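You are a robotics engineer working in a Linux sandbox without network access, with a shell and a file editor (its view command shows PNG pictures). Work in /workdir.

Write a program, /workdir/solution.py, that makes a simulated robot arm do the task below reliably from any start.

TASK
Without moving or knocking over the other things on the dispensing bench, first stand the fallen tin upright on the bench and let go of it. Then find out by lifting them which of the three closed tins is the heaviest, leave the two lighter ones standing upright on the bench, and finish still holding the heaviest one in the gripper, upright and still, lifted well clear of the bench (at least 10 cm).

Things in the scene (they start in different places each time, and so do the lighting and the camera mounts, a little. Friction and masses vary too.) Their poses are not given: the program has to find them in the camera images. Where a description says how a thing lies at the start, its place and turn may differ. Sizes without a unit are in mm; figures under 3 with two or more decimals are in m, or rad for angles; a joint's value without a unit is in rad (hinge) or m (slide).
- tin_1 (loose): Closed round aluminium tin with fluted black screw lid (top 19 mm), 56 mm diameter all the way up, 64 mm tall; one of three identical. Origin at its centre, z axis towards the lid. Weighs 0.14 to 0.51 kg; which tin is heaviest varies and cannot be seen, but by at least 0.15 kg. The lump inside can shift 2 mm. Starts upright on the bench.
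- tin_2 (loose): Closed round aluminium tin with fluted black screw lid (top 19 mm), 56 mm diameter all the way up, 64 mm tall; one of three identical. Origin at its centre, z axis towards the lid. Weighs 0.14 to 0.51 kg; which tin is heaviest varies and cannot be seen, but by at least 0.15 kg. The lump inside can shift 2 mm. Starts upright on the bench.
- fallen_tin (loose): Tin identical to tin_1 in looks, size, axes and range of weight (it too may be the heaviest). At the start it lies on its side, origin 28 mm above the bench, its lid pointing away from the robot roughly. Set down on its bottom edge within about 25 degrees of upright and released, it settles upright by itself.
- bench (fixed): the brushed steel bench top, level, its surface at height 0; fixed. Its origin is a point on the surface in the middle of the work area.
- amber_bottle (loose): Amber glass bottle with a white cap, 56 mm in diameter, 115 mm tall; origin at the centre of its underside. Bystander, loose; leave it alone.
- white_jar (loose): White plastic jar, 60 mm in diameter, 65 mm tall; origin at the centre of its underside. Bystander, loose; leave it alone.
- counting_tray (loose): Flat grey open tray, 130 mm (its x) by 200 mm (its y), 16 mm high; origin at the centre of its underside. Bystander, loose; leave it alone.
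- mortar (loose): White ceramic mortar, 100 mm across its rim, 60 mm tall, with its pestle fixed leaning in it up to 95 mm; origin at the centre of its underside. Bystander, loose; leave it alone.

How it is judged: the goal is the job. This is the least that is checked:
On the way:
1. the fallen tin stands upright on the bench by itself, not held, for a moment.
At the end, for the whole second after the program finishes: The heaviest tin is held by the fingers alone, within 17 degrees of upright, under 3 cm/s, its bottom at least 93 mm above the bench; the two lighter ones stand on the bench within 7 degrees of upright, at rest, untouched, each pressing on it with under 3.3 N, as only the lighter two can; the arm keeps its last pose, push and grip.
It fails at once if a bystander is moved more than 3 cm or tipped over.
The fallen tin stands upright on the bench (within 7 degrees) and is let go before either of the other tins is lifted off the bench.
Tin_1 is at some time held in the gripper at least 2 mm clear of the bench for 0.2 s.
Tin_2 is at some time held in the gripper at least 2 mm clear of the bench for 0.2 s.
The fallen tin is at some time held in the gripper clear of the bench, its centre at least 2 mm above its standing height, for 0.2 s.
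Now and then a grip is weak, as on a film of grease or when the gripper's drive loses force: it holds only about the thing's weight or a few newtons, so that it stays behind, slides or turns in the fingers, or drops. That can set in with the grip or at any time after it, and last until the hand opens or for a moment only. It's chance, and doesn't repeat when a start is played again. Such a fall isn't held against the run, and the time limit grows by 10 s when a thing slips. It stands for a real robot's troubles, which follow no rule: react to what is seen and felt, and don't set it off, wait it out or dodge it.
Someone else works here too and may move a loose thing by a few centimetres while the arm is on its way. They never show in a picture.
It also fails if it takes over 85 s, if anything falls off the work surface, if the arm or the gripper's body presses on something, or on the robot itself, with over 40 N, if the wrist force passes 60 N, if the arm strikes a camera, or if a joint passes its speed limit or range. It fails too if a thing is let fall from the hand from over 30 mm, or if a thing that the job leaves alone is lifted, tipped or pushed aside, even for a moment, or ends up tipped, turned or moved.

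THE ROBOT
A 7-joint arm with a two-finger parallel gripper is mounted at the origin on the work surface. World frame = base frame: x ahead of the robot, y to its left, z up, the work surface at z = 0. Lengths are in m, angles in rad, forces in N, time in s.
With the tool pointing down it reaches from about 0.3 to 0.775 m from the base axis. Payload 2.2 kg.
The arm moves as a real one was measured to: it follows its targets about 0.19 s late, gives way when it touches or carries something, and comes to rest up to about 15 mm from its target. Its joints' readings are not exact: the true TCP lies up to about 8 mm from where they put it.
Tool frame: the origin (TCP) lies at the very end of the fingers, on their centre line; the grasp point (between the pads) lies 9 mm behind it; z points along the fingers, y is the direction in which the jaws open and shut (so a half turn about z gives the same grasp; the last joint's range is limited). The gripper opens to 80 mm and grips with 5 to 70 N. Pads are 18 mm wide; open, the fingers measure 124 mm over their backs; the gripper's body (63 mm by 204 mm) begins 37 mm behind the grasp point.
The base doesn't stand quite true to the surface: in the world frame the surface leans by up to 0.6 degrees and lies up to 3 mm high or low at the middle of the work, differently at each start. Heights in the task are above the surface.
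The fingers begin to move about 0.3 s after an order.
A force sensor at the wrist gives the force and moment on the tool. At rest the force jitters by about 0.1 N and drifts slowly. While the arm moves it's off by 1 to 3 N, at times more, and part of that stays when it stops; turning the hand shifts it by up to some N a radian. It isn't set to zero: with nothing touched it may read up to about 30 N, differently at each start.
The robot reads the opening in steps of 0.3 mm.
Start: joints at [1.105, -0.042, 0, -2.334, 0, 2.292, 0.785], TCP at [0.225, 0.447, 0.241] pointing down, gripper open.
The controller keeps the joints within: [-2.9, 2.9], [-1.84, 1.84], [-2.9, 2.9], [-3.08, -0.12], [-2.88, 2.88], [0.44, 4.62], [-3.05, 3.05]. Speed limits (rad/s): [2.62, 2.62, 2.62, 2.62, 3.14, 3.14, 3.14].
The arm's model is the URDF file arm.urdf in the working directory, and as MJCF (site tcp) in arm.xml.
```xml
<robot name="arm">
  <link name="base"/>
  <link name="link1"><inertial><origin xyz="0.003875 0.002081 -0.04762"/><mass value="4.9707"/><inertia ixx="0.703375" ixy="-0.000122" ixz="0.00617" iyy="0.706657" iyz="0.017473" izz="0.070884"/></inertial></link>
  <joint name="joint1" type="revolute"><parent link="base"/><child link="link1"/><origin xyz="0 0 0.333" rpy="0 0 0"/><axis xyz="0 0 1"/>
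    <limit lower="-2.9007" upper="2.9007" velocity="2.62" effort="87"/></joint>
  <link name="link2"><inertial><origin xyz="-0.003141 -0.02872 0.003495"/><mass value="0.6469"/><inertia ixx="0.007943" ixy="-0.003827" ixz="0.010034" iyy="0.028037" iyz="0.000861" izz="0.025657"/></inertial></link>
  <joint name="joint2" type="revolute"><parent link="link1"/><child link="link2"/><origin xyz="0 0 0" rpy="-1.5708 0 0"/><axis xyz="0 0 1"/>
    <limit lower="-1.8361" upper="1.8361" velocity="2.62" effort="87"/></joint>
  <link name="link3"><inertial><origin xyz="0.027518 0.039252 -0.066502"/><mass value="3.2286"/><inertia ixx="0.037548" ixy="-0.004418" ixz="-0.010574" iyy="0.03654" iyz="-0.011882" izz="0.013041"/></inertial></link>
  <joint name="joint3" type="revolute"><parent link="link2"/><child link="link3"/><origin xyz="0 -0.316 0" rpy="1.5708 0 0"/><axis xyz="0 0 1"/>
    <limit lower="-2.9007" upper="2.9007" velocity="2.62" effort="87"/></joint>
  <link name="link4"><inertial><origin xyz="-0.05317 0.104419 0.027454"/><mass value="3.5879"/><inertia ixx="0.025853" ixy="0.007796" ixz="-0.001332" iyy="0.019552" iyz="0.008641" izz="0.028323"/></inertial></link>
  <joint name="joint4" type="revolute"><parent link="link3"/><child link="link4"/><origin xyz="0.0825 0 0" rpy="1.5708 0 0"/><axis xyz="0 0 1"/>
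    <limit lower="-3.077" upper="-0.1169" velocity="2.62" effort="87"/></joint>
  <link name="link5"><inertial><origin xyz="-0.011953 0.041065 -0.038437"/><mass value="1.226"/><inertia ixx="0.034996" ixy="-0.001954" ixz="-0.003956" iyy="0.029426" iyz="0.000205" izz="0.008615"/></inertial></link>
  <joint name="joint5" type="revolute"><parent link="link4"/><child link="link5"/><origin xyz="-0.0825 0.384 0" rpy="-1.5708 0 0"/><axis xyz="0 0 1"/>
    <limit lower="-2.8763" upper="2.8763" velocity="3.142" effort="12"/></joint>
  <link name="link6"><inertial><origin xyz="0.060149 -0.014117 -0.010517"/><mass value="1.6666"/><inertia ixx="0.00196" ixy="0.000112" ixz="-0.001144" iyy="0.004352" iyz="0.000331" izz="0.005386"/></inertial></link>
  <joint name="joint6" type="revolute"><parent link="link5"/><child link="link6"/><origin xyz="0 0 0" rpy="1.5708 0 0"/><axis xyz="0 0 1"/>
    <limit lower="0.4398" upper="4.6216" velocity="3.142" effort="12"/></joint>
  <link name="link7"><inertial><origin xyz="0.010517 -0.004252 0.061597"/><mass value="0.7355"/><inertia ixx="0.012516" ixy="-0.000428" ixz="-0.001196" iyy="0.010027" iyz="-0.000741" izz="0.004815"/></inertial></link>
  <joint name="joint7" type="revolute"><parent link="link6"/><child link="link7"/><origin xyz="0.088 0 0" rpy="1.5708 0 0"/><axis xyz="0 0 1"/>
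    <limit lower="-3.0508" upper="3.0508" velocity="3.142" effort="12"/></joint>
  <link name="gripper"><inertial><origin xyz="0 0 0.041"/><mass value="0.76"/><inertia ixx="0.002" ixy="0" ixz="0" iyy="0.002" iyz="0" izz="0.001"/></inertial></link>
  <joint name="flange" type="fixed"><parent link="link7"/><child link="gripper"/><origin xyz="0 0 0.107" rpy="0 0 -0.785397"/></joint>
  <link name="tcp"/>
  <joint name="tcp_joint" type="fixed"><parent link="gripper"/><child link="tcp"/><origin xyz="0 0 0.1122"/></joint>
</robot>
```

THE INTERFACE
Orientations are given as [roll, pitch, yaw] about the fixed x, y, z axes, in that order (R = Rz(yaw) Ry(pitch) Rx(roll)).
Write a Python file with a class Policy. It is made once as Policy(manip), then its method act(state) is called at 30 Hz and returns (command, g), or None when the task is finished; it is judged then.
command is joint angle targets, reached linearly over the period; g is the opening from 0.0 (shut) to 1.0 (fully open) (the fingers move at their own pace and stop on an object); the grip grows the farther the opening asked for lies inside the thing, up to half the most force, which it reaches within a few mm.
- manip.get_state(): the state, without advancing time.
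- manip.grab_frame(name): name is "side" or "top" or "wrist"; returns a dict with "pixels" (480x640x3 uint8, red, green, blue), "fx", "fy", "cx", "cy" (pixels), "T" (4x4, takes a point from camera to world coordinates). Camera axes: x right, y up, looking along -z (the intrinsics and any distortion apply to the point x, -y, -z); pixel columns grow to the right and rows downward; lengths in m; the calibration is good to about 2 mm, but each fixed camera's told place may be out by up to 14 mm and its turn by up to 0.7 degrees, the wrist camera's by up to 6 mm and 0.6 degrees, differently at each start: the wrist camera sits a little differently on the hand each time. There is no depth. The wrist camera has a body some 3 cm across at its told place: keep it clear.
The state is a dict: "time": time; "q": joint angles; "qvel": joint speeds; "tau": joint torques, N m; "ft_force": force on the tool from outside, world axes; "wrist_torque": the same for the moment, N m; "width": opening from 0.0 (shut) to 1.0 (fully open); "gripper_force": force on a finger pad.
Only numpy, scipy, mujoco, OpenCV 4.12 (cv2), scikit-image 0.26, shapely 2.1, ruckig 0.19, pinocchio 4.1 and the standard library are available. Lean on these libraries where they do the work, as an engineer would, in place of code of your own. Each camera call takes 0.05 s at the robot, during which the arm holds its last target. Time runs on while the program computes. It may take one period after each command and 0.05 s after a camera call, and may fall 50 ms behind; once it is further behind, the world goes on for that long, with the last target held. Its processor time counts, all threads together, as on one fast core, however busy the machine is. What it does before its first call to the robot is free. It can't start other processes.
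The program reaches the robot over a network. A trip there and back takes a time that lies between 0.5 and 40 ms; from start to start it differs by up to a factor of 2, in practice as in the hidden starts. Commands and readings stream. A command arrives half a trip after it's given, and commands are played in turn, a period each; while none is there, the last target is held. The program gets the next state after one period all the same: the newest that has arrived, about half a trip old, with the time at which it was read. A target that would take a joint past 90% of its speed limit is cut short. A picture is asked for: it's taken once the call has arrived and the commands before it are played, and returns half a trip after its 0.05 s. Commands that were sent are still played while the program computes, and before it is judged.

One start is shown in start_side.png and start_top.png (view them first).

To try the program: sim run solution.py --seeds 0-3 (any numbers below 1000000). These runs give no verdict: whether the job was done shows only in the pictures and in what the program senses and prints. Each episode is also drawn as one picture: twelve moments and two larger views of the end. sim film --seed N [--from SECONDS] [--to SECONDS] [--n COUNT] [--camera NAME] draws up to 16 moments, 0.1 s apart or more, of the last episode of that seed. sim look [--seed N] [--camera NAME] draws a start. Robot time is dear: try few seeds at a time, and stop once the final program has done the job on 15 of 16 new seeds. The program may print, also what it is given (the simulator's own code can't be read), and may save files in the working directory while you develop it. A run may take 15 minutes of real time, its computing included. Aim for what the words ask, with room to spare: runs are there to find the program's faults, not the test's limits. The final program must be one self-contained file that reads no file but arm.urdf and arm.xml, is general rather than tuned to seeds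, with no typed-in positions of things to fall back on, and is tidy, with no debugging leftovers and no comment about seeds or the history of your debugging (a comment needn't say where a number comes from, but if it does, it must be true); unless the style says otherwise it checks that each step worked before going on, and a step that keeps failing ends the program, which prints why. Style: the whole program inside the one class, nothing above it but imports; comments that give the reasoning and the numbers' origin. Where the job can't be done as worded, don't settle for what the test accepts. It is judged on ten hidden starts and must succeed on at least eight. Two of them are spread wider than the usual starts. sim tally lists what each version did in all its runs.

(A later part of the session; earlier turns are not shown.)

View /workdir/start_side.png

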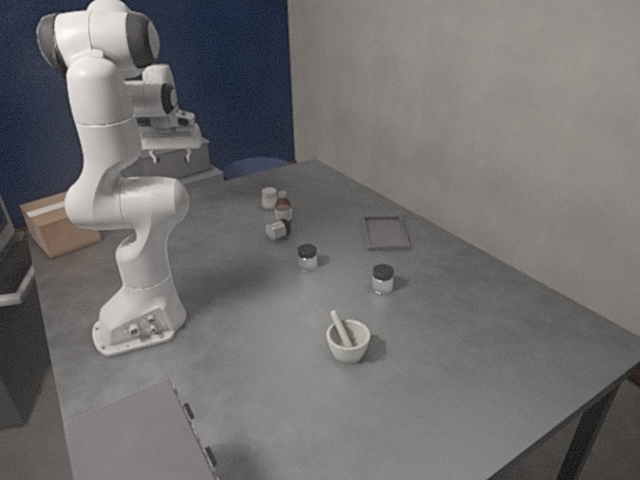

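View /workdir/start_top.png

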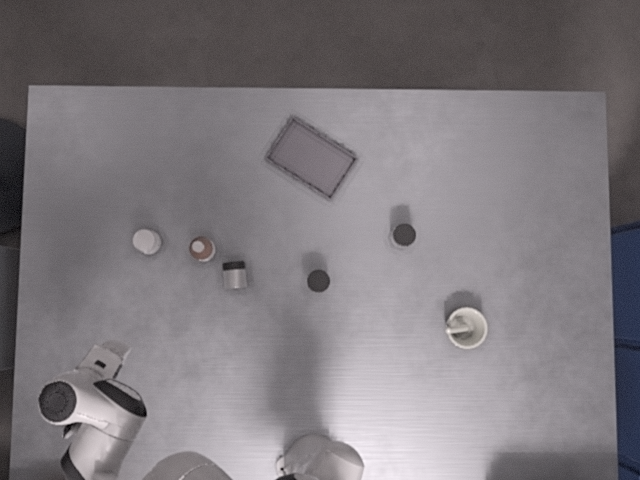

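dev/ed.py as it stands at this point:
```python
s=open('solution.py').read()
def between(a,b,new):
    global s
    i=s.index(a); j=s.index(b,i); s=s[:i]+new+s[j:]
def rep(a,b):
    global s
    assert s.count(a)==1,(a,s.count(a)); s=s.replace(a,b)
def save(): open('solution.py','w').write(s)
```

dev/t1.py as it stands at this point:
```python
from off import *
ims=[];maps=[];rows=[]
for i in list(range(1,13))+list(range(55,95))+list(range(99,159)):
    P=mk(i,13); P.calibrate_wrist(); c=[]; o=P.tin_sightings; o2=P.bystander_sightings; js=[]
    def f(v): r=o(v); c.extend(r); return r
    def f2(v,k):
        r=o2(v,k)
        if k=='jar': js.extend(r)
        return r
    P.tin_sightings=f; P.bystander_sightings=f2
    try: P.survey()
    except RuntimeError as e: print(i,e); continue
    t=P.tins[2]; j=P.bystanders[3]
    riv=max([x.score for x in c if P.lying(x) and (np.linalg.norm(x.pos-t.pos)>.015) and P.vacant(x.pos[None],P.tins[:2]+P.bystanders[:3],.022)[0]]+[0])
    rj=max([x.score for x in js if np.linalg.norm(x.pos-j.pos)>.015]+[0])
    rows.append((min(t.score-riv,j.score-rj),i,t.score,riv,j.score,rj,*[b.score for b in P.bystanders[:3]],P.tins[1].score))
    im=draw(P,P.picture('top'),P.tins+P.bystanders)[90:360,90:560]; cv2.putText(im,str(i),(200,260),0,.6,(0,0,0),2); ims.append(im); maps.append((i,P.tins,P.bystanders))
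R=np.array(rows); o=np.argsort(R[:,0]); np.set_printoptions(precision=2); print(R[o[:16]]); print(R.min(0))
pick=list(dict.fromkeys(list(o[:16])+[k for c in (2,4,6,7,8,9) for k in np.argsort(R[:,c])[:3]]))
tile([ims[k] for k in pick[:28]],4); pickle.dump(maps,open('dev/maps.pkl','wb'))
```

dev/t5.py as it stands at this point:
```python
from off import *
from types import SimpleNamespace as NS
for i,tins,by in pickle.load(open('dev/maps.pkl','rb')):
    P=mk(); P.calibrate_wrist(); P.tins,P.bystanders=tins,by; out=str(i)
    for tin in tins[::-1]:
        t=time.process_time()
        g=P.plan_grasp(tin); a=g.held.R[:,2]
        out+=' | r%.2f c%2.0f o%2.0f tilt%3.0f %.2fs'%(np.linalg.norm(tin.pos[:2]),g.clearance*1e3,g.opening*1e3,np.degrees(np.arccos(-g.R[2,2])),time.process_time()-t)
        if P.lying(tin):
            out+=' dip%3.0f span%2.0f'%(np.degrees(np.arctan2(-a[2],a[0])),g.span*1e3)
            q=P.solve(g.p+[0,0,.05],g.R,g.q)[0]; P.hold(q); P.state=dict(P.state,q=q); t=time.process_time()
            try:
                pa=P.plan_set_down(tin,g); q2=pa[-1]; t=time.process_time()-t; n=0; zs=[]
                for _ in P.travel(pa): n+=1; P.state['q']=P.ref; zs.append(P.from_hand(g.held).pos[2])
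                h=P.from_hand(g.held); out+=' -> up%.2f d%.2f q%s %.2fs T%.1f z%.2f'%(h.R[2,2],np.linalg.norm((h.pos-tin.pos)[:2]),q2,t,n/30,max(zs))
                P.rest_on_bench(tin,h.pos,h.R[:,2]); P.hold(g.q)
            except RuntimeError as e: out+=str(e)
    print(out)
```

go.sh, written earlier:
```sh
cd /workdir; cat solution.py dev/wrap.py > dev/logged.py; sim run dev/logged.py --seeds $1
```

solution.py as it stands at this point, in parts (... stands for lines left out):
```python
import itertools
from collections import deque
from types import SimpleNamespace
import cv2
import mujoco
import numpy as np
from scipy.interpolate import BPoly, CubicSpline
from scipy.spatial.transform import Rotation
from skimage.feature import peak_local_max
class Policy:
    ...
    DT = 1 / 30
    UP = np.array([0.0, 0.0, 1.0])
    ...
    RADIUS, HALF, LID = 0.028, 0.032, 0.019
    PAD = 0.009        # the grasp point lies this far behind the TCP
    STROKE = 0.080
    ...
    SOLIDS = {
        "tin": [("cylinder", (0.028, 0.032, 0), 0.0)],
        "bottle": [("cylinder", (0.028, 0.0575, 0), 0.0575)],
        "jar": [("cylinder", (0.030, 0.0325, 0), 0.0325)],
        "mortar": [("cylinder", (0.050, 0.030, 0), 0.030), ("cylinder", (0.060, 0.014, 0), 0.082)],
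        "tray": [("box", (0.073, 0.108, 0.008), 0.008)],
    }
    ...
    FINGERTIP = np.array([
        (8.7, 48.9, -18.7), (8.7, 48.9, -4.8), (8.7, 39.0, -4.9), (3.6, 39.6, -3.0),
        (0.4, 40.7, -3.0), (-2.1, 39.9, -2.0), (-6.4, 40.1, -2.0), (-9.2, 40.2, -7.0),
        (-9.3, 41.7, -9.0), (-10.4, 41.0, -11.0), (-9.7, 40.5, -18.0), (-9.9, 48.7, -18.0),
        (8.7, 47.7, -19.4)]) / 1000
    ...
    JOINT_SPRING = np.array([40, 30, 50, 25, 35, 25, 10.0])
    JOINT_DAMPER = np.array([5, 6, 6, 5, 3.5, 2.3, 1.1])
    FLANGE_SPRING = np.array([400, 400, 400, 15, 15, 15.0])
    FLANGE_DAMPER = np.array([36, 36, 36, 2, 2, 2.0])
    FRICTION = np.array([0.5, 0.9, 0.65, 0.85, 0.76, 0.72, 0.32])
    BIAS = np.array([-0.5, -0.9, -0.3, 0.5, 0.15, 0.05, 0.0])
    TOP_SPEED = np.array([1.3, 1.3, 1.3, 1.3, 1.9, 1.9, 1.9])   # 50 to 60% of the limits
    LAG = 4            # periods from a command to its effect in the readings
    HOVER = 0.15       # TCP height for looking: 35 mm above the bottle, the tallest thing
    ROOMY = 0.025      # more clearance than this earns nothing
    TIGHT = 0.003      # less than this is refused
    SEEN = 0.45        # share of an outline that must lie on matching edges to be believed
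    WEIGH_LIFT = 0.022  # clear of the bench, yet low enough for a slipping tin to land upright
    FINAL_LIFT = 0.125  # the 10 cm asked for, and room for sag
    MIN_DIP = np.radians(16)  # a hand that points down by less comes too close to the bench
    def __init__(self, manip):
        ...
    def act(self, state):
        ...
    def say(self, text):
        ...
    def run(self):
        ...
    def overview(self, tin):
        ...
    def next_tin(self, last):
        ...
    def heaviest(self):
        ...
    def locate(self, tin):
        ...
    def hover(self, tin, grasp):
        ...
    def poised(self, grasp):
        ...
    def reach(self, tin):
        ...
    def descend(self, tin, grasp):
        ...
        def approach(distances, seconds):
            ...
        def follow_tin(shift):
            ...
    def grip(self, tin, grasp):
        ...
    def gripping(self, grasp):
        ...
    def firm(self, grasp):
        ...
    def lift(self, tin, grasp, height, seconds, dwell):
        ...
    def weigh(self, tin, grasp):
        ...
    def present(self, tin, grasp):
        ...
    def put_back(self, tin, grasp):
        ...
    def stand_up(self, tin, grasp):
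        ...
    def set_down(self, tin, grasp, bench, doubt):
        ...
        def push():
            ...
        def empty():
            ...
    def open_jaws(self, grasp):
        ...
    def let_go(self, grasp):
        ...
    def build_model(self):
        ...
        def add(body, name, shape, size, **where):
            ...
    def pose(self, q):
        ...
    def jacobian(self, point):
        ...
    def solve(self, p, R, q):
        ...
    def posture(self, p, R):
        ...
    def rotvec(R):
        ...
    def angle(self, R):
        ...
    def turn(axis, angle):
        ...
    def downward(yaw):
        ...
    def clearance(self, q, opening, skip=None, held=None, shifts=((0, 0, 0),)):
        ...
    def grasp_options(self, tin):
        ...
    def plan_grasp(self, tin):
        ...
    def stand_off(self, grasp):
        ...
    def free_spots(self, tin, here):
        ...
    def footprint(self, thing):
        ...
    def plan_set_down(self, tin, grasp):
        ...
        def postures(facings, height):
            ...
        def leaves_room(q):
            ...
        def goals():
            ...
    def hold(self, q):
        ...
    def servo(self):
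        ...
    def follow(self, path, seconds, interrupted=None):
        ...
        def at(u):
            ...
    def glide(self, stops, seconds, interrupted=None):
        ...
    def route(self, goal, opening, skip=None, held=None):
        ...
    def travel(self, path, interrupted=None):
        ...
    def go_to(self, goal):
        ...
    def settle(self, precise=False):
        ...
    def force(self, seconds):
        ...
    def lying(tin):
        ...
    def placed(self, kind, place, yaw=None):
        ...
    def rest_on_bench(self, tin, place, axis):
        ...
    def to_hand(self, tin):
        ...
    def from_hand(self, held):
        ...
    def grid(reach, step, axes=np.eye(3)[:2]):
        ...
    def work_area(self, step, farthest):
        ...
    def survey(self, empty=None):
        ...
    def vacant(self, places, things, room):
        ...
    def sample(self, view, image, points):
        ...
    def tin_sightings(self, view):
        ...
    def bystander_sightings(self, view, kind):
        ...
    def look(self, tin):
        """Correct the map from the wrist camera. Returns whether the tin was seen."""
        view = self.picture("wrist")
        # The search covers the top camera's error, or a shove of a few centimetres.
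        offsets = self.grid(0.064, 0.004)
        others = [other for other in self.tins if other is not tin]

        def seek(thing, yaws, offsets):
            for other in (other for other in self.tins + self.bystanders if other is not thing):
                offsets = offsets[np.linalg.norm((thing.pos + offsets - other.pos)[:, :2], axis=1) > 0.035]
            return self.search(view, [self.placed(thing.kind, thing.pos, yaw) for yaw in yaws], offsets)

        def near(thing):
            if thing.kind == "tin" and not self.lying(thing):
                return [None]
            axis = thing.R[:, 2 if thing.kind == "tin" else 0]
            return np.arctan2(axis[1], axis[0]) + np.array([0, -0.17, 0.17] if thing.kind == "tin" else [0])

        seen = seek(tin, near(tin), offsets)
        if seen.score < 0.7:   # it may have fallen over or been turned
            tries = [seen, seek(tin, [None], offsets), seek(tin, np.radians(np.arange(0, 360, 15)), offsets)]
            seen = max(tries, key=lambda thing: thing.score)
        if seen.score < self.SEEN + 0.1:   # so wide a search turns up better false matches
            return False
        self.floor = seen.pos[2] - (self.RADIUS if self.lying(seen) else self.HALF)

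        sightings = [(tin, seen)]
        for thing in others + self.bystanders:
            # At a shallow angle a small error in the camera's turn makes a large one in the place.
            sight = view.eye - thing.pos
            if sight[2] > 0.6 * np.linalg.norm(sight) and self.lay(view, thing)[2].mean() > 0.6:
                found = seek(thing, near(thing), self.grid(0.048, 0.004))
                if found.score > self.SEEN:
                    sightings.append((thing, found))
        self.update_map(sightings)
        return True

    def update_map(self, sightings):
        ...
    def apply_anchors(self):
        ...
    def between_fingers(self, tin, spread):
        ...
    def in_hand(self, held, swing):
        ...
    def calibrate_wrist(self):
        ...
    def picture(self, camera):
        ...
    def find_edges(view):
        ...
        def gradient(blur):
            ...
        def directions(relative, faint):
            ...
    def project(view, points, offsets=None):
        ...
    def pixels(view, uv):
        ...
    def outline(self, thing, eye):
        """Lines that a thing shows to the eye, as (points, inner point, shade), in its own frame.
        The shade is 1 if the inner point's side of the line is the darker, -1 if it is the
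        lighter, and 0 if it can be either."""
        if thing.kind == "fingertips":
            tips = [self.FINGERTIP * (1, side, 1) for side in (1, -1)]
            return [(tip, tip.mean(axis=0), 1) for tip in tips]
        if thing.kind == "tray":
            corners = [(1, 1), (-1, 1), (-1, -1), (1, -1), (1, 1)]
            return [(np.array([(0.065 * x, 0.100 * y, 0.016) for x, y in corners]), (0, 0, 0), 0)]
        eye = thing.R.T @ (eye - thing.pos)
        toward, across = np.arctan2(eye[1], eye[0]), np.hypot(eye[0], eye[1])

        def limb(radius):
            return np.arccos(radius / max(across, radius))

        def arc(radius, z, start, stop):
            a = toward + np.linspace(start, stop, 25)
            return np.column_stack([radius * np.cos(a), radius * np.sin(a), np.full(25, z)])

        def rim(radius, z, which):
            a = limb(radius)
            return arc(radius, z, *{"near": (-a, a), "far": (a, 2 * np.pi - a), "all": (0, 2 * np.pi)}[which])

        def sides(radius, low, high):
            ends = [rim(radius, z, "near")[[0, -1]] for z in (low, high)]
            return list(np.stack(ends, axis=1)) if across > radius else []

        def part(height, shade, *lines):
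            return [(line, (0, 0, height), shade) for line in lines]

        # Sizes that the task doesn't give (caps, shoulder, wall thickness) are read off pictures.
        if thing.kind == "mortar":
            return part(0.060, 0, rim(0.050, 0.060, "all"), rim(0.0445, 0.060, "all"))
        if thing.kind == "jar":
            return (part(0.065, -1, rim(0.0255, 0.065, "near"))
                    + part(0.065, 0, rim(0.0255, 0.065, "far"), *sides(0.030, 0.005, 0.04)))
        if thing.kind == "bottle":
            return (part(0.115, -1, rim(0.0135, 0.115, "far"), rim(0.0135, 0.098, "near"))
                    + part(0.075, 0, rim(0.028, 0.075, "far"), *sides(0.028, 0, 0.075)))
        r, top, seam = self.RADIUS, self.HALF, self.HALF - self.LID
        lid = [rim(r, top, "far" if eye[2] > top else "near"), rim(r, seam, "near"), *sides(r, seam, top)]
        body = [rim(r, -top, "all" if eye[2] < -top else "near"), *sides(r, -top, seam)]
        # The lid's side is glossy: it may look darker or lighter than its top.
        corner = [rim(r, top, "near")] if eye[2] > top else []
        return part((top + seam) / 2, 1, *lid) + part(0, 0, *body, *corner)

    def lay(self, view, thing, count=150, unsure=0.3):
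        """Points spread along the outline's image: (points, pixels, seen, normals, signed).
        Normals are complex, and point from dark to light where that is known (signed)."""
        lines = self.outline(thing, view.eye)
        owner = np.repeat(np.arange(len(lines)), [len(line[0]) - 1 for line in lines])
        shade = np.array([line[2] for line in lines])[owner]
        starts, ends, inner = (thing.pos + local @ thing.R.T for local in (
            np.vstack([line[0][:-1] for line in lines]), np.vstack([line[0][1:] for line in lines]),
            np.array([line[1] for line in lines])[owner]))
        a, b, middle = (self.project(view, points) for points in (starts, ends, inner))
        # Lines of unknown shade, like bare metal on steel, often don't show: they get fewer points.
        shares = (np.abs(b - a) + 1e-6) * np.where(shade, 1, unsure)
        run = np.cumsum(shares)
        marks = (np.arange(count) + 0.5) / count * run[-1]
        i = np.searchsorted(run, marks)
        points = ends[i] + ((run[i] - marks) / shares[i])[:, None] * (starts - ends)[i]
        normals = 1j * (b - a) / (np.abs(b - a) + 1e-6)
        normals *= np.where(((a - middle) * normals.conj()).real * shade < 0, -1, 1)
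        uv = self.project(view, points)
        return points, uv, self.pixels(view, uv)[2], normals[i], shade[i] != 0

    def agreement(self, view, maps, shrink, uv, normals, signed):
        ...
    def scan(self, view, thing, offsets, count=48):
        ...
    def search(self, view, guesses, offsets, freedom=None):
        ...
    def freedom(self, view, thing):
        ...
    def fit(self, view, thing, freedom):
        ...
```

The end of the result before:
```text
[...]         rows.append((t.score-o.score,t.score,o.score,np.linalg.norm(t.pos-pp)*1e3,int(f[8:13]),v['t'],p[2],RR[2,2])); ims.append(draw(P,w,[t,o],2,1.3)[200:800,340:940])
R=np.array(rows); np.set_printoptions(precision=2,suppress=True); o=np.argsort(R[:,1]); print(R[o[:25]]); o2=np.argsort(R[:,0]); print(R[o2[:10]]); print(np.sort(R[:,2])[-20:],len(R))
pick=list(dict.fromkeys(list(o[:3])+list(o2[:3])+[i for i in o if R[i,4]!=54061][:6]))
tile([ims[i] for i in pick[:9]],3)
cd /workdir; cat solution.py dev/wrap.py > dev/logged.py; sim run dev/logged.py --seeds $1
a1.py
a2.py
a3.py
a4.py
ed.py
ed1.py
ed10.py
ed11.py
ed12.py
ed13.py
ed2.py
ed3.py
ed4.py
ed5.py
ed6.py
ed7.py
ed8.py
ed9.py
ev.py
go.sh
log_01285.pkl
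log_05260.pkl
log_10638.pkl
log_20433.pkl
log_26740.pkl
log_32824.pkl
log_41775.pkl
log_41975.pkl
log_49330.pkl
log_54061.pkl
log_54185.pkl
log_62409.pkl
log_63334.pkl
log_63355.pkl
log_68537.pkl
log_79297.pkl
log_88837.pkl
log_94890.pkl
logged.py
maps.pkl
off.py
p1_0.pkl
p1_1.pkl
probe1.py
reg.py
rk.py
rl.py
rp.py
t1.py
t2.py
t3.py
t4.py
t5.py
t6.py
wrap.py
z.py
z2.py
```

```bash
cd /workdir && cat > dev/ed14.py <<'EOF'
from ed import *
rep('''        lid = [rim(r, top, "far" if eye[2] > top else "near"), rim(r, seam, "near"), *sides(r, seam, top)]
        body = [rim(r, -top, "all" if eye[2] < -top else "near"), *sides(r, -top, seam)]
        # The lid's side is glossy: it may look darker or lighter than its top.
        corner = [rim(r, top, "near")] if eye[2] > top else []
        return part((top + seam) / 2, 1, *lid) + part(0, 0, *body, *corner)
''','''        middle = (top + seam) / 2
        lines = part(middle, 1, *sides(r, seam, top))
        lines += part(0, 0, rim(r, -top, "all" if eye[2] < -top else "near"), *sides(r, -top, seam))
        if eye[2] > top:   # the lid's side is glossy: it may look darker or lighter than its top
            lines += part(top, 1, rim(r, top, "far")) + part(top, 0, rim(r, top, "near"))
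        # The lid's side is a curved band, so each stretch of its edges has its own inner point.
        for z in (seam,) if eye[2] > top else (seam, top):
            lines.append((rim(r, z, "near"), rim(r, middle, "near")[:-1], 1))
        return lines
''')
rep('''            np.array([line[1] for line in lines])[owner]))''','''            np.vstack([np.broadcast_to(line[1], line[0][1:].shape) for line in lines])))''')
save()
EOF
PYTHONPATH=dev python dev/ed14.py; python dev/rk.py; python dev/t1.py | tail -30
```

```text
[[    0.23     0.56     0.33     0.87 54061.      13.41     0.08     0.  ]
 [    0.17     0.56     0.39    24.57 54061.      17.58     0.15     0.  ]
 [    0.16     0.56     0.4     24.91 54061.       9.24     0.15     0.  ]
 [    0.17     0.56     0.4     27.07 54061.      14.8      0.15     0.  ]
 [    0.24     0.57     0.33     9.51 54061.      10.62     0.08     0.  ]
 [    0.32     0.57     0.25     0.19 54061.      25.24     0.08     0.  ]
 [    0.26     0.58     0.32     0.17 54061.      16.19     0.08     0.  ]
 [    0.25     0.58     0.33     9.28 54061.      18.99     0.08     0.  ]
 [    0.26     0.58     0.32     0.61 54061.      21.77     0.08     0.  ]
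 [    0.2      0.59     0.39    28.45 54061.      20.39     0.15     0.  ]
 [    0.19     0.59     0.4      0.08 88837.      39.2      0.09     1.  ]
 [    0.27     0.6      0.33     0.28 54061.       7.86     0.08     0.  ]
 [    0.22     0.62     0.39    25.5  54061.      12.01     0.15     0.  ]
 [    0.43     0.66     0.23     3.46 62409.       2.63     0.26     0.  ]
 [    0.4      0.66     0.26     0.36 32824.       3.38     0.26     0.  ]
 [    0.37     0.66     0.29     0.05 10638.      38.08     0.09     1.  ]
 [    0.31     0.67     0.36     0.15 10638.      26.63     0.15     1.  ]
 [    0.43     0.67     0.24     0.06 88837.       6.51     0.07     0.  ]
 [    0.31     0.68     0.37    23.08 54061.       6.47     0.15     0.  ]
 [    0.31     0.68     0.37     0.64 68537.      43.23     0.15     1.  ]
 [    0.32     0.7      0.38     0.28 54061.      23.91     0.15     0.  ]
 [    0.4      0.71     0.31     0.38 41975.       6.47     0.08     0.  ]
 [    0.4      0.71     0.31     0.38 54061.      43.51     0.15     0.  ]
 [    0.37     0.71     0.34     9.11 68537.      35.02     0.15     1.  ]
 [    0.39     0.71     0.32     0.14 88837.      37.88     0.15     1.  ]]
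[[    0.16     0.56     0.4     24.91 54061.       9.24     0.15     0.  ]
 [    0.17     0.56     0.4     27.07 54061.      14.8      0.15     0.  ]
 [    0.17     0.75     0.58     0.03 41975.       5.2      0.15     0.  ]
 [    0.17     0.56     0.39    24.57 54061.      17.58     0.15     0.  ]
 [    0.17     0.91     0.73     0.1  26740.       5.64     0.15     0.  ]
 [    0.18     0.91     0.72     0.2  26740.      12.98     0.15     0.  ]
 [    0.19     0.91     0.73     0.13 26740.      13.05     0.15     0.  ]
 [    0.19     0.59     0.4      0.08 88837.      39.2      0.09     1.  ]
 [    0.2      0.59     0.39    28.45 54061.      20.39     0.15     0.  ]
 [    0.2      0.76     0.56     1.32  1285.      30.79     0.15     0.  ]]
[0.44 0.44 0.45 0.45 0.46 0.47 0.48 0.49 0.56 0.58 0.61 0.61 0.62 0.64 0.68 0.69 0.71 0.72 0.73 0.73] 231
[[  0.01  55.     1.12   0.56   0.7    0.7    0.87   0.67   0.87   1.07]
 [  0.01  73.     1.13   0.51   0.72   0.72   0.94   0.72   0.91   1.06]
 [  0.03  62.     1.03   0.42   0.75   0.72   0.76   0.7    0.84   1.03]
 [  0.03 108.     1.11   0.51   0.76   0.73   0.94   0.62   0.84   1.06]
 [  0.03  82.     1.05   0.54   0.69   0.67   0.88   0.68   0.93   1.08]
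 [  0.03  88.     1.1    0.38   0.74   0.71   0.81   0.62   0.64   0.98]
 [  0.04 100.     1.1    0.55   0.79   0.75   0.83   0.7    0.8    1.08]
 [  0.05 147.     1.1    0.5    0.75   0.7    0.79   0.64   0.91   1.01]
 [  0.05 149.     1.08   0.42   0.69   0.64   0.89   0.71   0.75   1.04]
 [  0.06 123.     1.08   0.61   0.75   0.69   0.83   0.71   0.84   1.02]
 [  0.07 103.     1.13   0.74   0.8    0.73   0.79   0.61   0.81   1.18]
 [  0.08 105.     1.04   0.58   0.6    0.53   0.77   0.81   0.87   1.02]
 [  0.1  109.     1.06   0.76   0.8    0.7    0.87   0.73   0.89   1.04]
 [  0.1  113.     0.94   0.54   0.67   0.57   0.93   0.71   0.82   1.1 ]
 [  0.11 133.     1.08   0.97   0.79   0.65   0.85   0.69   0.71   0.85]
 [  0.11  81.     1.01   0.49   0.75   0.64   0.86   0.62   0.85   0.97]]
[0.01 1.   0.82 0.14 0.57 0.   0.53 0.54 0.58 0.74]
```

```bash
cd /workdir && cat dev/t1.py; python dev/rl.py | tail -40
```

View /workdir/m.png

```text
from off import *
ims=[];maps=[];rows=[]
for i in list(range(1,13))+list(range(55,95))+list(range(99,159)):
    P=mk(i,13); P.calibrate_wrist(); c=[]; o=P.tin_sightings; o2=P.bystander_sightings; js=[]
    def f(v): r=o(v); c.extend(r); return r
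    def f2(v,k):
        r=o2(v,k)
        if k=='jar': js.extend(r)
        return r
    P.tin_sightings=f; P.bystander_sightings=f2
    try: P.survey()
    except RuntimeError as e: print(i,e); continue
    t=P.tins[2]; j=P.bystanders[3]
    riv=max([x.score for x in c if P.lying(x) and (np.linalg.norm(x.pos-t.pos)>.015) and P.vacant(x.pos[None],P.tins[:2]+P.bystanders[:3],.022)[0]]+[0])
    rj=max([x.score for x in js if np.linalg.norm(x.pos-j.pos)>.015]+[0])
    rows.append((min(t.score-riv,j.score-rj),i,t.score,riv,j.score,rj,*[b.score for b in P.bystanders[:3]],P.tins[1].score))
    im=draw(P,P.picture('top'),P.tins+P.bystanders)[90:360,90:560]; cv2.putText(im,str(i),(200,260),0,.6,(0,0,0),2); ims.append(im); maps.append((i,P.tins,P.bystanders))
R=np.array(rows); o=np.argsort(R[:,0]); np.set_printoptions(precision=2); print(R[o[:16]]); print(R.min(0))
pick=list(dict.fromkeys(list(o[:16])+[k for c in (2,4,6,7,8,9) for k in np.argsort(R[:,c])[:3]]))
tile([ims[k] for k in pick[:28]],4); pickle.dump(maps,open('dev/maps.pkl','wb'))
   up 6[84] 6[84] 6[84] 6[86] 6[86] 6[83] 6[83] 6[85] 
   btw 2[75] 0[84] 2[71] 0[67] 2[74] 0[75] 2[77] 0[76] 2[73] 1[74] 
   inh 0[82] 0[83] 1[72] 1[79] 1[80] 0[78] 1[78]
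54061 lying H-2[86] -1[68] D23 m-1[61] -1[56] D25 m-1[58] -1[62] D25 m-1[56] -1[57] D27 m-1[58] -1[56] D27 m4[58] D8 -1[58] D28 m-1[59] -1[71] m-1[56] 0[71] 1[72] m-1[73] 0[71] 
   up  
   btw 8[65] 2[59] 1[71] 0[72] 
   inh 4[81] 1[77] 0[71] 0[68]
54185 lying H6[80] 3[90] m4[87] 
   up 5[85] 5[85] m5[86] 5[86] 4[85] m4[84] 5[85] 4[84] m4[81] 4[84] 5[81] m5[84] 
   btw 1[79] 0[73] 1[78] 1[85] 1[72] 1[83] 1[62] 0[67] 1[71] 0[67] 
   inh 1[79] 2[85] 1[92] 1[89] 0[70] 1[74] 1[75]
62409 lying H2[65] 3[75] 
   up 4[80] 4[79] 4[80] 3[82] 3[81] 4[83] 4[80] 4[81] 
   btw 2[80] 0[80] 2[63] 0[69] 2[68] 0[74] 2[72] 0[71] 2[70] 0[75] 
   inh 0[82] 0[91] 0[77] 1[78] 2[80] 0[79] 0[70]
63334 lying H-0[86] -2[74] -2[74] -2[75] 
   up 0[84] 0[83] 0[83] 0[81] 0[82] -0[80] -1[81] 0[83] 
   btw 2[61] 1[55] 2[63] 0[53] 3[77] 0[69] 2[75] 1[66] 3[71] 0[69] 3[76] 1[73] 
   inh 1[79] 1[75] 1[73] 0[73] 1[74] 1[74] 0[71]
63355 lying H2[83] 1[81] m2[76] 
   up 2[87] 2[87] m2[85] 2[87] 3[86] m3[87] 3[86] 5[85] m5[84] 
   btw 2[68] 0[56] 1[75] 0[81] 1[75] 0[79] 1[68] 0[70] 
   inh 0[85] 1[81] 1[88] 1[86] 0[71] 1[70]
68537 lying H3[82] -1[86] 
   up 0[86] -0[87] 0[87] 1[84] 1[85] 4[74] 3[71] 4[68] 4[75] D3 
   btw 2[78] 0[67] 2[72] 0[78] 2[73] 0[74] 8[48] 1[62] 5[61] 1[74] 
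   inh 1[80] 2[86] 1[82] 0[81] 5[80] 2[81] 0[76]
79297 lying H1[82] 0[83] 
   up 2[85] 2[86] 2[85] 1[84] 1[86] 4[85] 4[85] 1[85] 
   btw 3[71] 1[63] 2[61] 0[75] 3[69] 1[73] 2[61] 1[69] 2[65] 1[72] 
   inh 1[81] 3[85] 1[78] 0[66] 1[77] 0[69] 0[72]
88837 lying H3[84] 0[74] m2[68] 
   up 2[82] 2[81] m2[85] 2[82] 4[81] m4[84] 4[84] 5[71] m6[59] 
   btw 2[67] 0[61] 1[79] 0[68] 1[79] 0[70] 1[72] 0[69] 
   inh 0[82] 0[74] 1[79] 1[72] 0[67] 2[73]
94890 lying H5[86] 5[87] 7[77] 
   up 5[85] 5[84] 5[83] 6[86] 6[83] 1[83] 
   btw 1[75] 0[76] 2[79] 0[76] 3[82] 1[74] 3[76] 0[69] 
   inh 0[76] 1[72] 0[78] 1[82] 0[79] 0[75]
0.049262925549783634 0.13425067300000038
```

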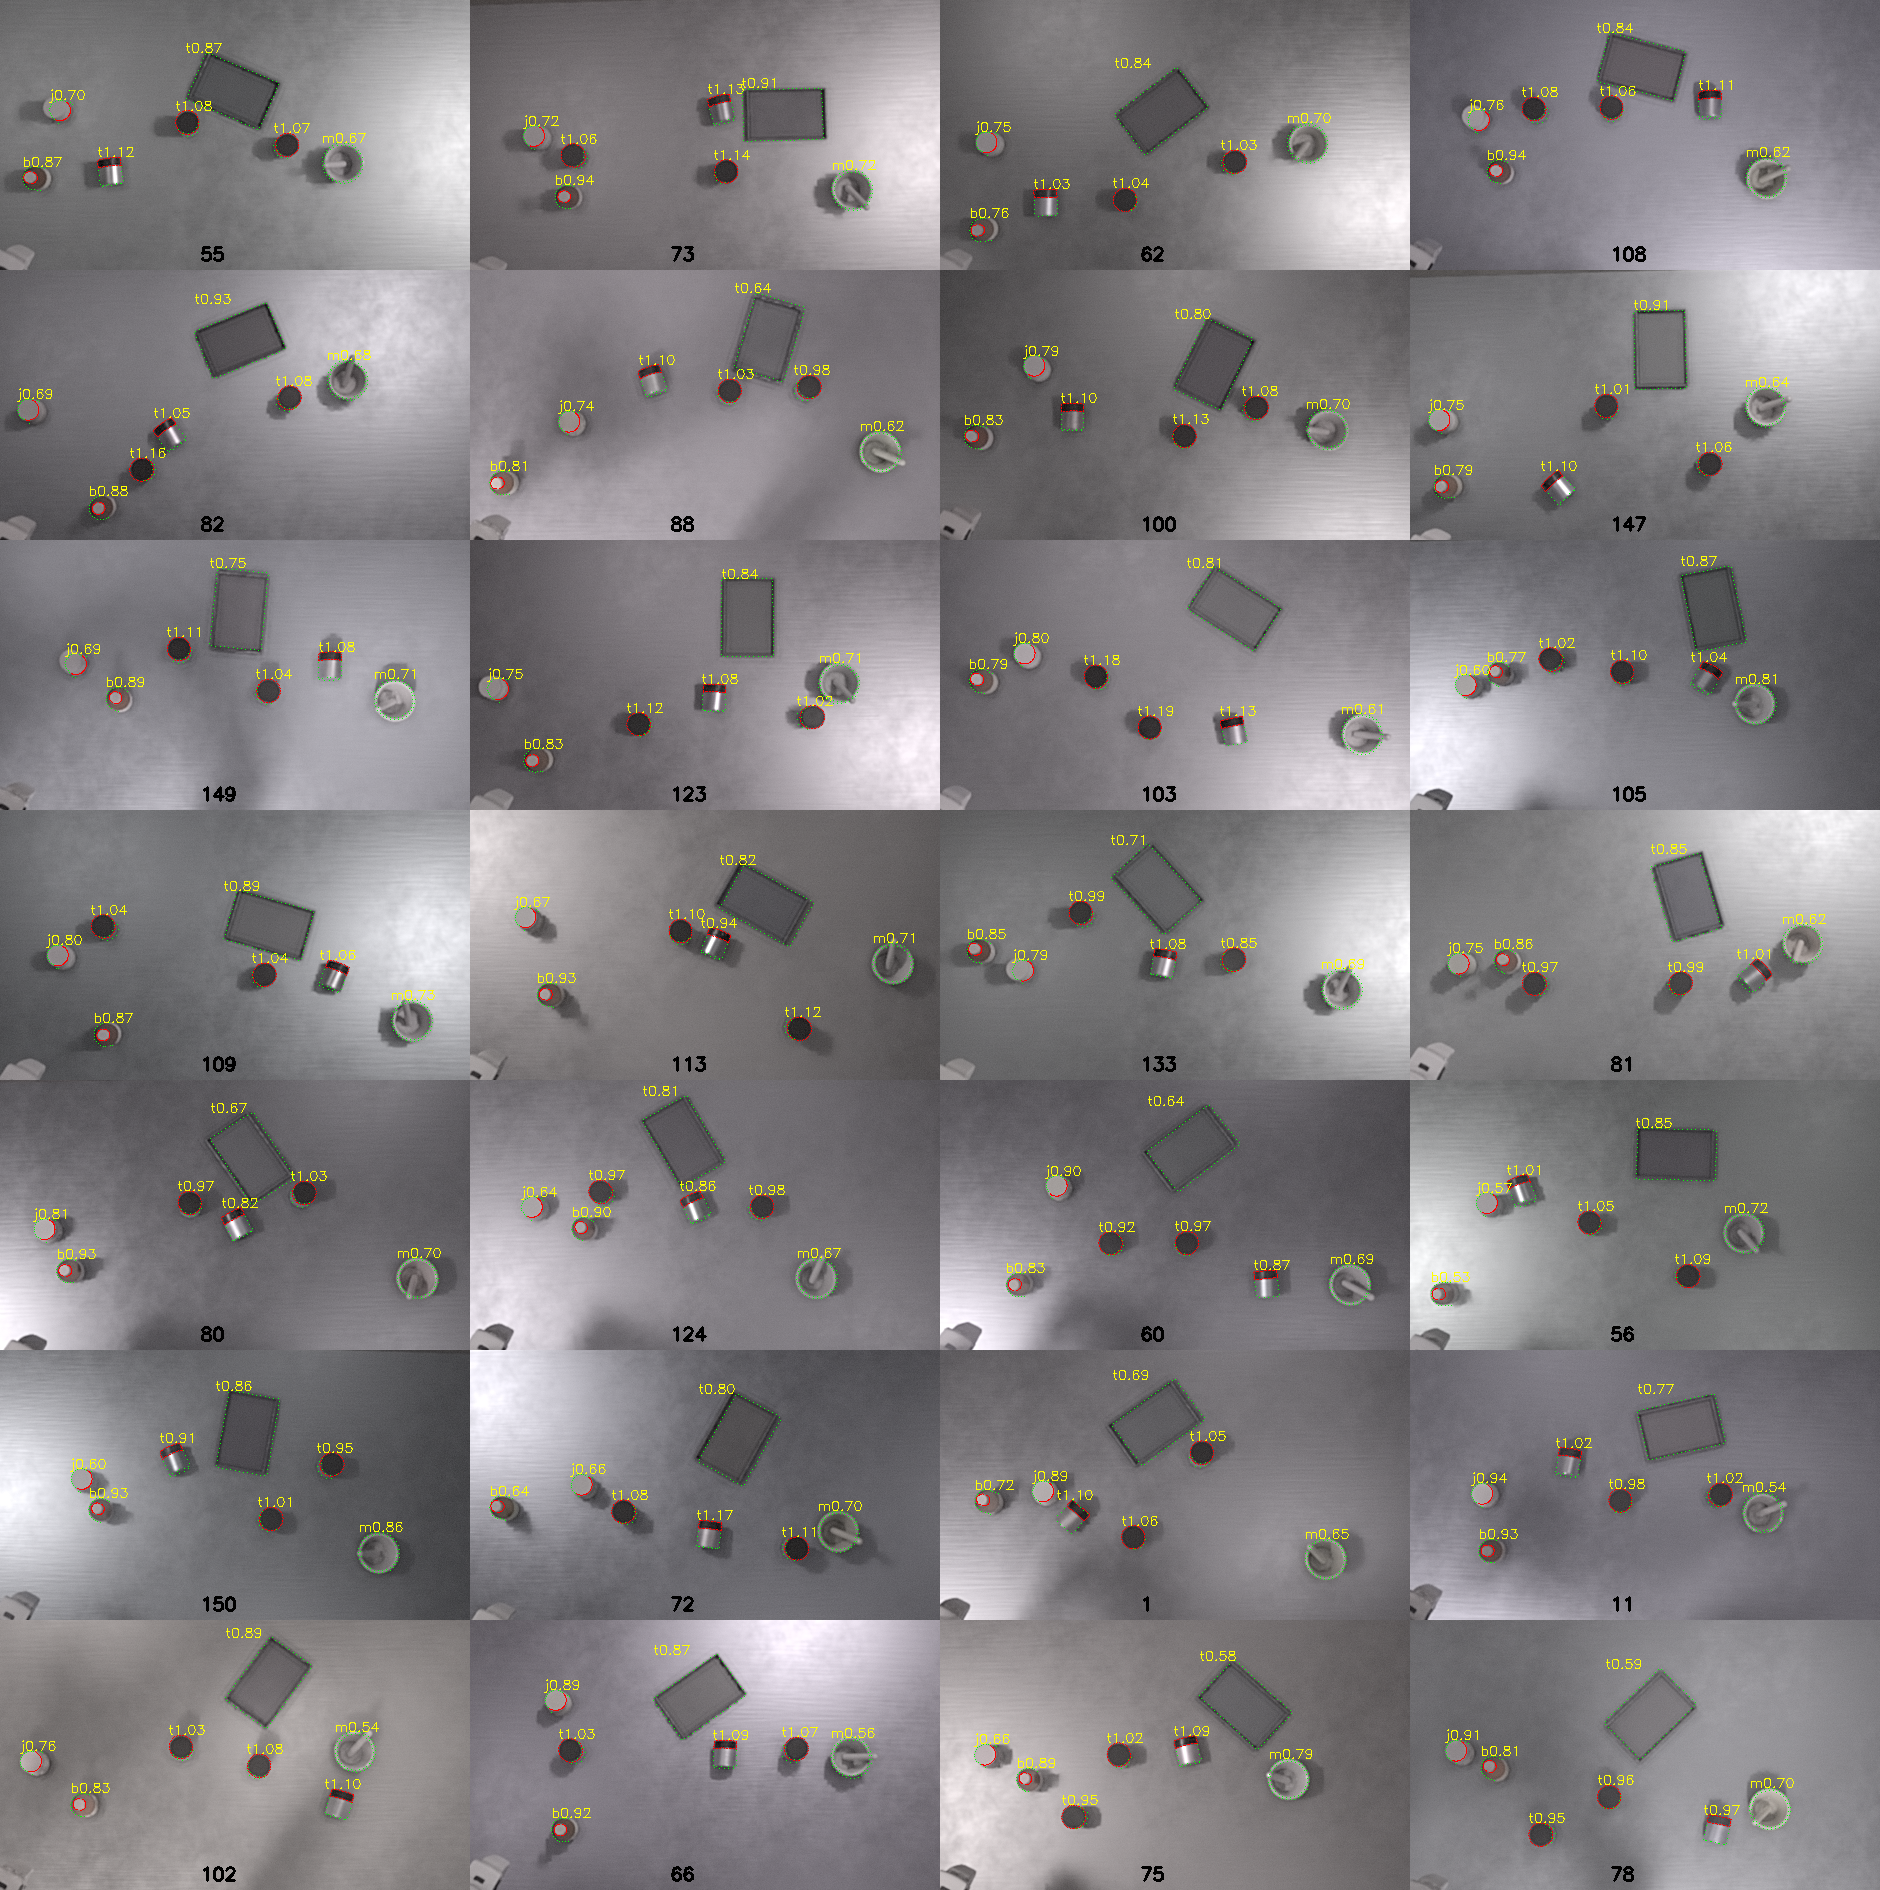

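```bash
cd /workdir && sed -i 's/seen.score < self.SEEN + 0.1:   # so wide/seen.score < self.SEEN + 0.05:   # so wide/' solution.py && python dev/rl.py | grep -A3 -E "^(49330|05260|5260)"; python dev/t5.py | tail -8; bash dev/go.sh 15-16; bash dev/go.sh 13-13; cat dev/wrap.py
```

```text
05260 lying H5[79] D15 0[77] D7 3[77] m5[73] 4[84] 4[84] m4[78] 
   up 4[88] 4[88] m4[86] 4[88] 3[88] m3[87] 3[87] 3[86] m3[83] 3[86] 5[86] m5[88] 
   btw 1[72] 2[75] 2[71] 0[63] 1[77] 0[70] 0[77] 0[78] 1[70] 1[66] 0[80] 0[81] 
   inh 1[78] 0[77] 0[80] 0[83] 1[80] 0[83] 2[74] 2[82] 0[86]
--
49330 lying H8[75] 6[84] 
   up 6[84] 6[84] 6[84] 6[86] 6[86] 6[83] 7[83] 6[85] 
   btw 2[75] 0[84] 2[71] 0[67] 2[74] 0[75] 2[77] 0[76] 2[73] 1[74] 
   inh 0[82] 0[83] 1[72] 1[79] 1[80] 0[78] 1[78]
151 | r0.61 c20 o69 tilt 25 0.02s dip 25 span56 -> up1.00 d0.15 q[-0.4  0.7  0.1 -1.8  0.6  1.6 -1.9] 0.07s T2.3 z0.09 | r0.63 c25 o80 tilt  0 0.01s | r0.49 c25 o80 tilt  0 0.02s
152 | r0.54 c23 o80 tilt 25 0.01s dip 25 span56 -> up1.00 d0.02 q[-0.3  0.9  0.1 -1.5  0.6  1.5 -1.8] 0.08s T2.7 z0.10 | r0.58 c25 o80 tilt  0 0.01s | r0.49 c25 o80 tilt  0 0.01s
153 | r0.64 c18 o80 tilt  8 0.02s dip  0 span56 -> up0.96 d0.06 q[ 0.   1.2  0.2 -1.1  0.7  1.3 -1.7] 0.08s T2.3 z0.09 | r0.66 c25 o80 tilt  0 0.01s | r0.48 c25 o80 tilt  0 0.01s
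154 | r0.54 c24 o80 tilt 16 0.03s dip-16 span56 -> up0.00 d0.06 q[ 0.5  0.3 -0.  -2.6 -0.   3.3  0.8] 0.04s T0.7 z0.08 | r0.53 c25 o80 tilt  0 0.01s | r0.51 c25 o80 tilt  0 0.01s
155 | r0.50 c23 o80 tilt 25 0.01s dip 25 span56 -> up1.00 d0.07 q[-0.3  0.9  0.1 -1.5  0.6  1.5 -1.8] 0.07s T2.9 z0.10 | r0.62 c25 o80 tilt  0 0.02s | r0.47 c25 o80 tilt  0 0.01s
156 | r0.68 c25 o80 tilt  0 0.02s dip  0 span56 -> up0.96 d0.16 q[ 0.2  0.9  0.1 -1.6  0.7  1.4 -1.9] 0.08s T3.3 z0.11 | r0.58 c25 o80 tilt  0 0.01s | r0.50 c25 o80 tilt  0 0.01s
157 | r0.54 c23 o80 tilt 25 0.01s dip 25 span56 -> up1.00 d0.06 q[-0.1  0.9  0.1 -1.5  0.6  1.5 -1.8] 0.10s T2.8 z0.10 | r0.67 c25 o80 tilt  0 0.01s | r0.67 c25 o80 tilt  0 0.01s
158 | r0.69 c24 o80 tilt 16 0.01s dip 16 span56 -> up1.00 d0.15 q[-0.1  1.   0.1 -1.3  0.7  1.3 -1.8] 0.08s T3.3 z0.09 | r0.67 c25 o80 tilt  0 0.01s | r0.54 c25 o80 tilt  0 0.01s
seed 15: ran (63.54 s, 1.9 s of it while the program computed)
  peaks (forces smoothed over 0.04 s; joint_speed as a share of its limit): {'wrist_N': 7.54, 'joint_speed': 0.61}
  printed:
    log 54061
     18.1 s  tin 3 lies on its side
     30.0 s  tin 3 stands upright
     34.3 s  tin 3 did not hang firmly in the grip
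     42.2 s  tin 3 weighs 2.53 N
     51.4 s  tin 2 weighs 1.87 N
     60.5 s  tin 1 weighs 4.91 N
     62.1 s  holding the heaviest, tin 1
seed 16: ran (60.93 s, 1.77 s of it while the program computed)
  peaks (forces smoothed over 0.04 s; joint_speed as a share of its limit): {'wrist_N': 8.76, 'joint_speed': 0.6}
  printed:
    log 41975
      9.1 s  tin 3 slipped in the grip
     11.8 s  tin 3 lies on its side
     23.9 s  tin 3 stands upright
     28.6 s  tin 3 weighs 4.56 N
     38.4 s  tin 1 weighs 2.34 N
     48.2 s  tin 2 weighs 1.74 N
     57.9 s  tin 3 weighs 4.61 N
     59.5 s  holding the heaviest, tin 3
seed 15 drawn, picture: /workdir/pics/film_24_15.png
seed 16 drawn, picture: /workdir/pics/film_24_16.png
2 run
seed 13: ran (64.57 s, 2.06 s of it while the program computed)
  peaks (forces smoothed over 0.04 s; joint_speed as a share of its limit): {'wrist_N': 9.22, 'joint_speed': 0.61}
  printed:
    log 05260
     16.2 s  tin 3 lies on its side
     28.1 s  tin 3 stands upright
     32.7 s  tin 3 weighs 4.99 N
     41.9 s  tin 2 weighs 1.83 N
     52.0 s  tin 1 weighs 2.62 N
     61.5 s  tin 3 weighs 5.02 N
     63.2 s  holding the heaviest, tin 3
seed 13 drawn, picture: /workdir/pics/film_25_13.png
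1 run

np.set_printoptions(suppress=True)
import pickle as _pk, os as _os
_Base=Policy
class Policy(_Base):
    def __init__(s,m):
        super().__init__(m); s.L=[]; s.V=[]; s.E=[]; s.key=None
    def act(s,st):
        try: r=super().act(st)
        except BaseException:
            s.dump(); raise
        if r is None: s.dump(); return None
        s.L.append(dict(st,ref=s.ref.copy(),cmd=r[0].copy(),g=r[1],trim=s.trim.copy(),load=s.load))
        if len(s.L)%300==0: s.dump(False)
        return r
    def dump(s,full=True):
        _pk.dump((s.L,s.V if full else [],s.E,s.mount_error),open('dev/log_%s.pkl'%s.key,'wb'))
    def say(s,t): s.E.append((s.state['time'],t)); super().say(t)
    def picture(s,c):
        v=super().picture(c)
        if c=='top' and s.key is None: s.key='%05d'%(abs(v.eye[0])*1e7%1e5); print('log',s.key)
        s.V.append(dict(t=s.state['time'],cam=c,rgb=v.rgb,eye=v.eye,R=v.R,st=s.state,fits=[])); return v
    def search(s,v,*a,**k):
        r=super().search(v,*a,**k)
        if v.camera=='wrist': s.V[-1]['fits'].append((r.kind,r.pos.copy(),r.R.copy(),float(r.score)))
        return r
    def plan_grasp(s,t):
        g=super().plan_grasp(t); s.E.append((s.state['time'],'plan %s pos %s c%.0f o%.0f span%.0f tilt%.0f'%(t.name,(t.pos*1e3).round(1),g.clearance*1e3,g.opening*1e3,g.span*1e3,np.degrees(np.arccos(min(1,-g.R[2,2])))))); return g
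    def rep(s,tag,h,x):
        sc=[round(f[3],2) for f in s.V[-1]['fits']]; s.V[-1]['tag']=(tag,x.pos.copy(),x.R.copy())
        if h is None: s.E.append((s.state['time'],'%s none %s'%(tag,sc)))
        else: s.E.append((s.state['time'],'%s %s d %s ang %.1f sc %s'%(tag,(h.pos*1e3).round(1),((h.pos-x.pos)*1e3).round(1),np.degrees(s.angle(h.R.T@x.R)),sc)))
    def in_hand(s,e,*a,**k):
        r=super().in_hand(e,*a,**k); s.rep('in_hand',r,e); return r
    def between_fingers(s,t,sp):
        r=super().between_fingers(t,sp); s.rep('between',r and s.to_hand(r),s.to_hand(t)); return r
    def hold(s,q):
        super().hold(q)
        if s.mount is not None: s.E.append((s.state['time'],'hold tcp %s floor %.1f'%((s.pose(q)[0]*1e3).round(1),s.floor*1e3)))
```

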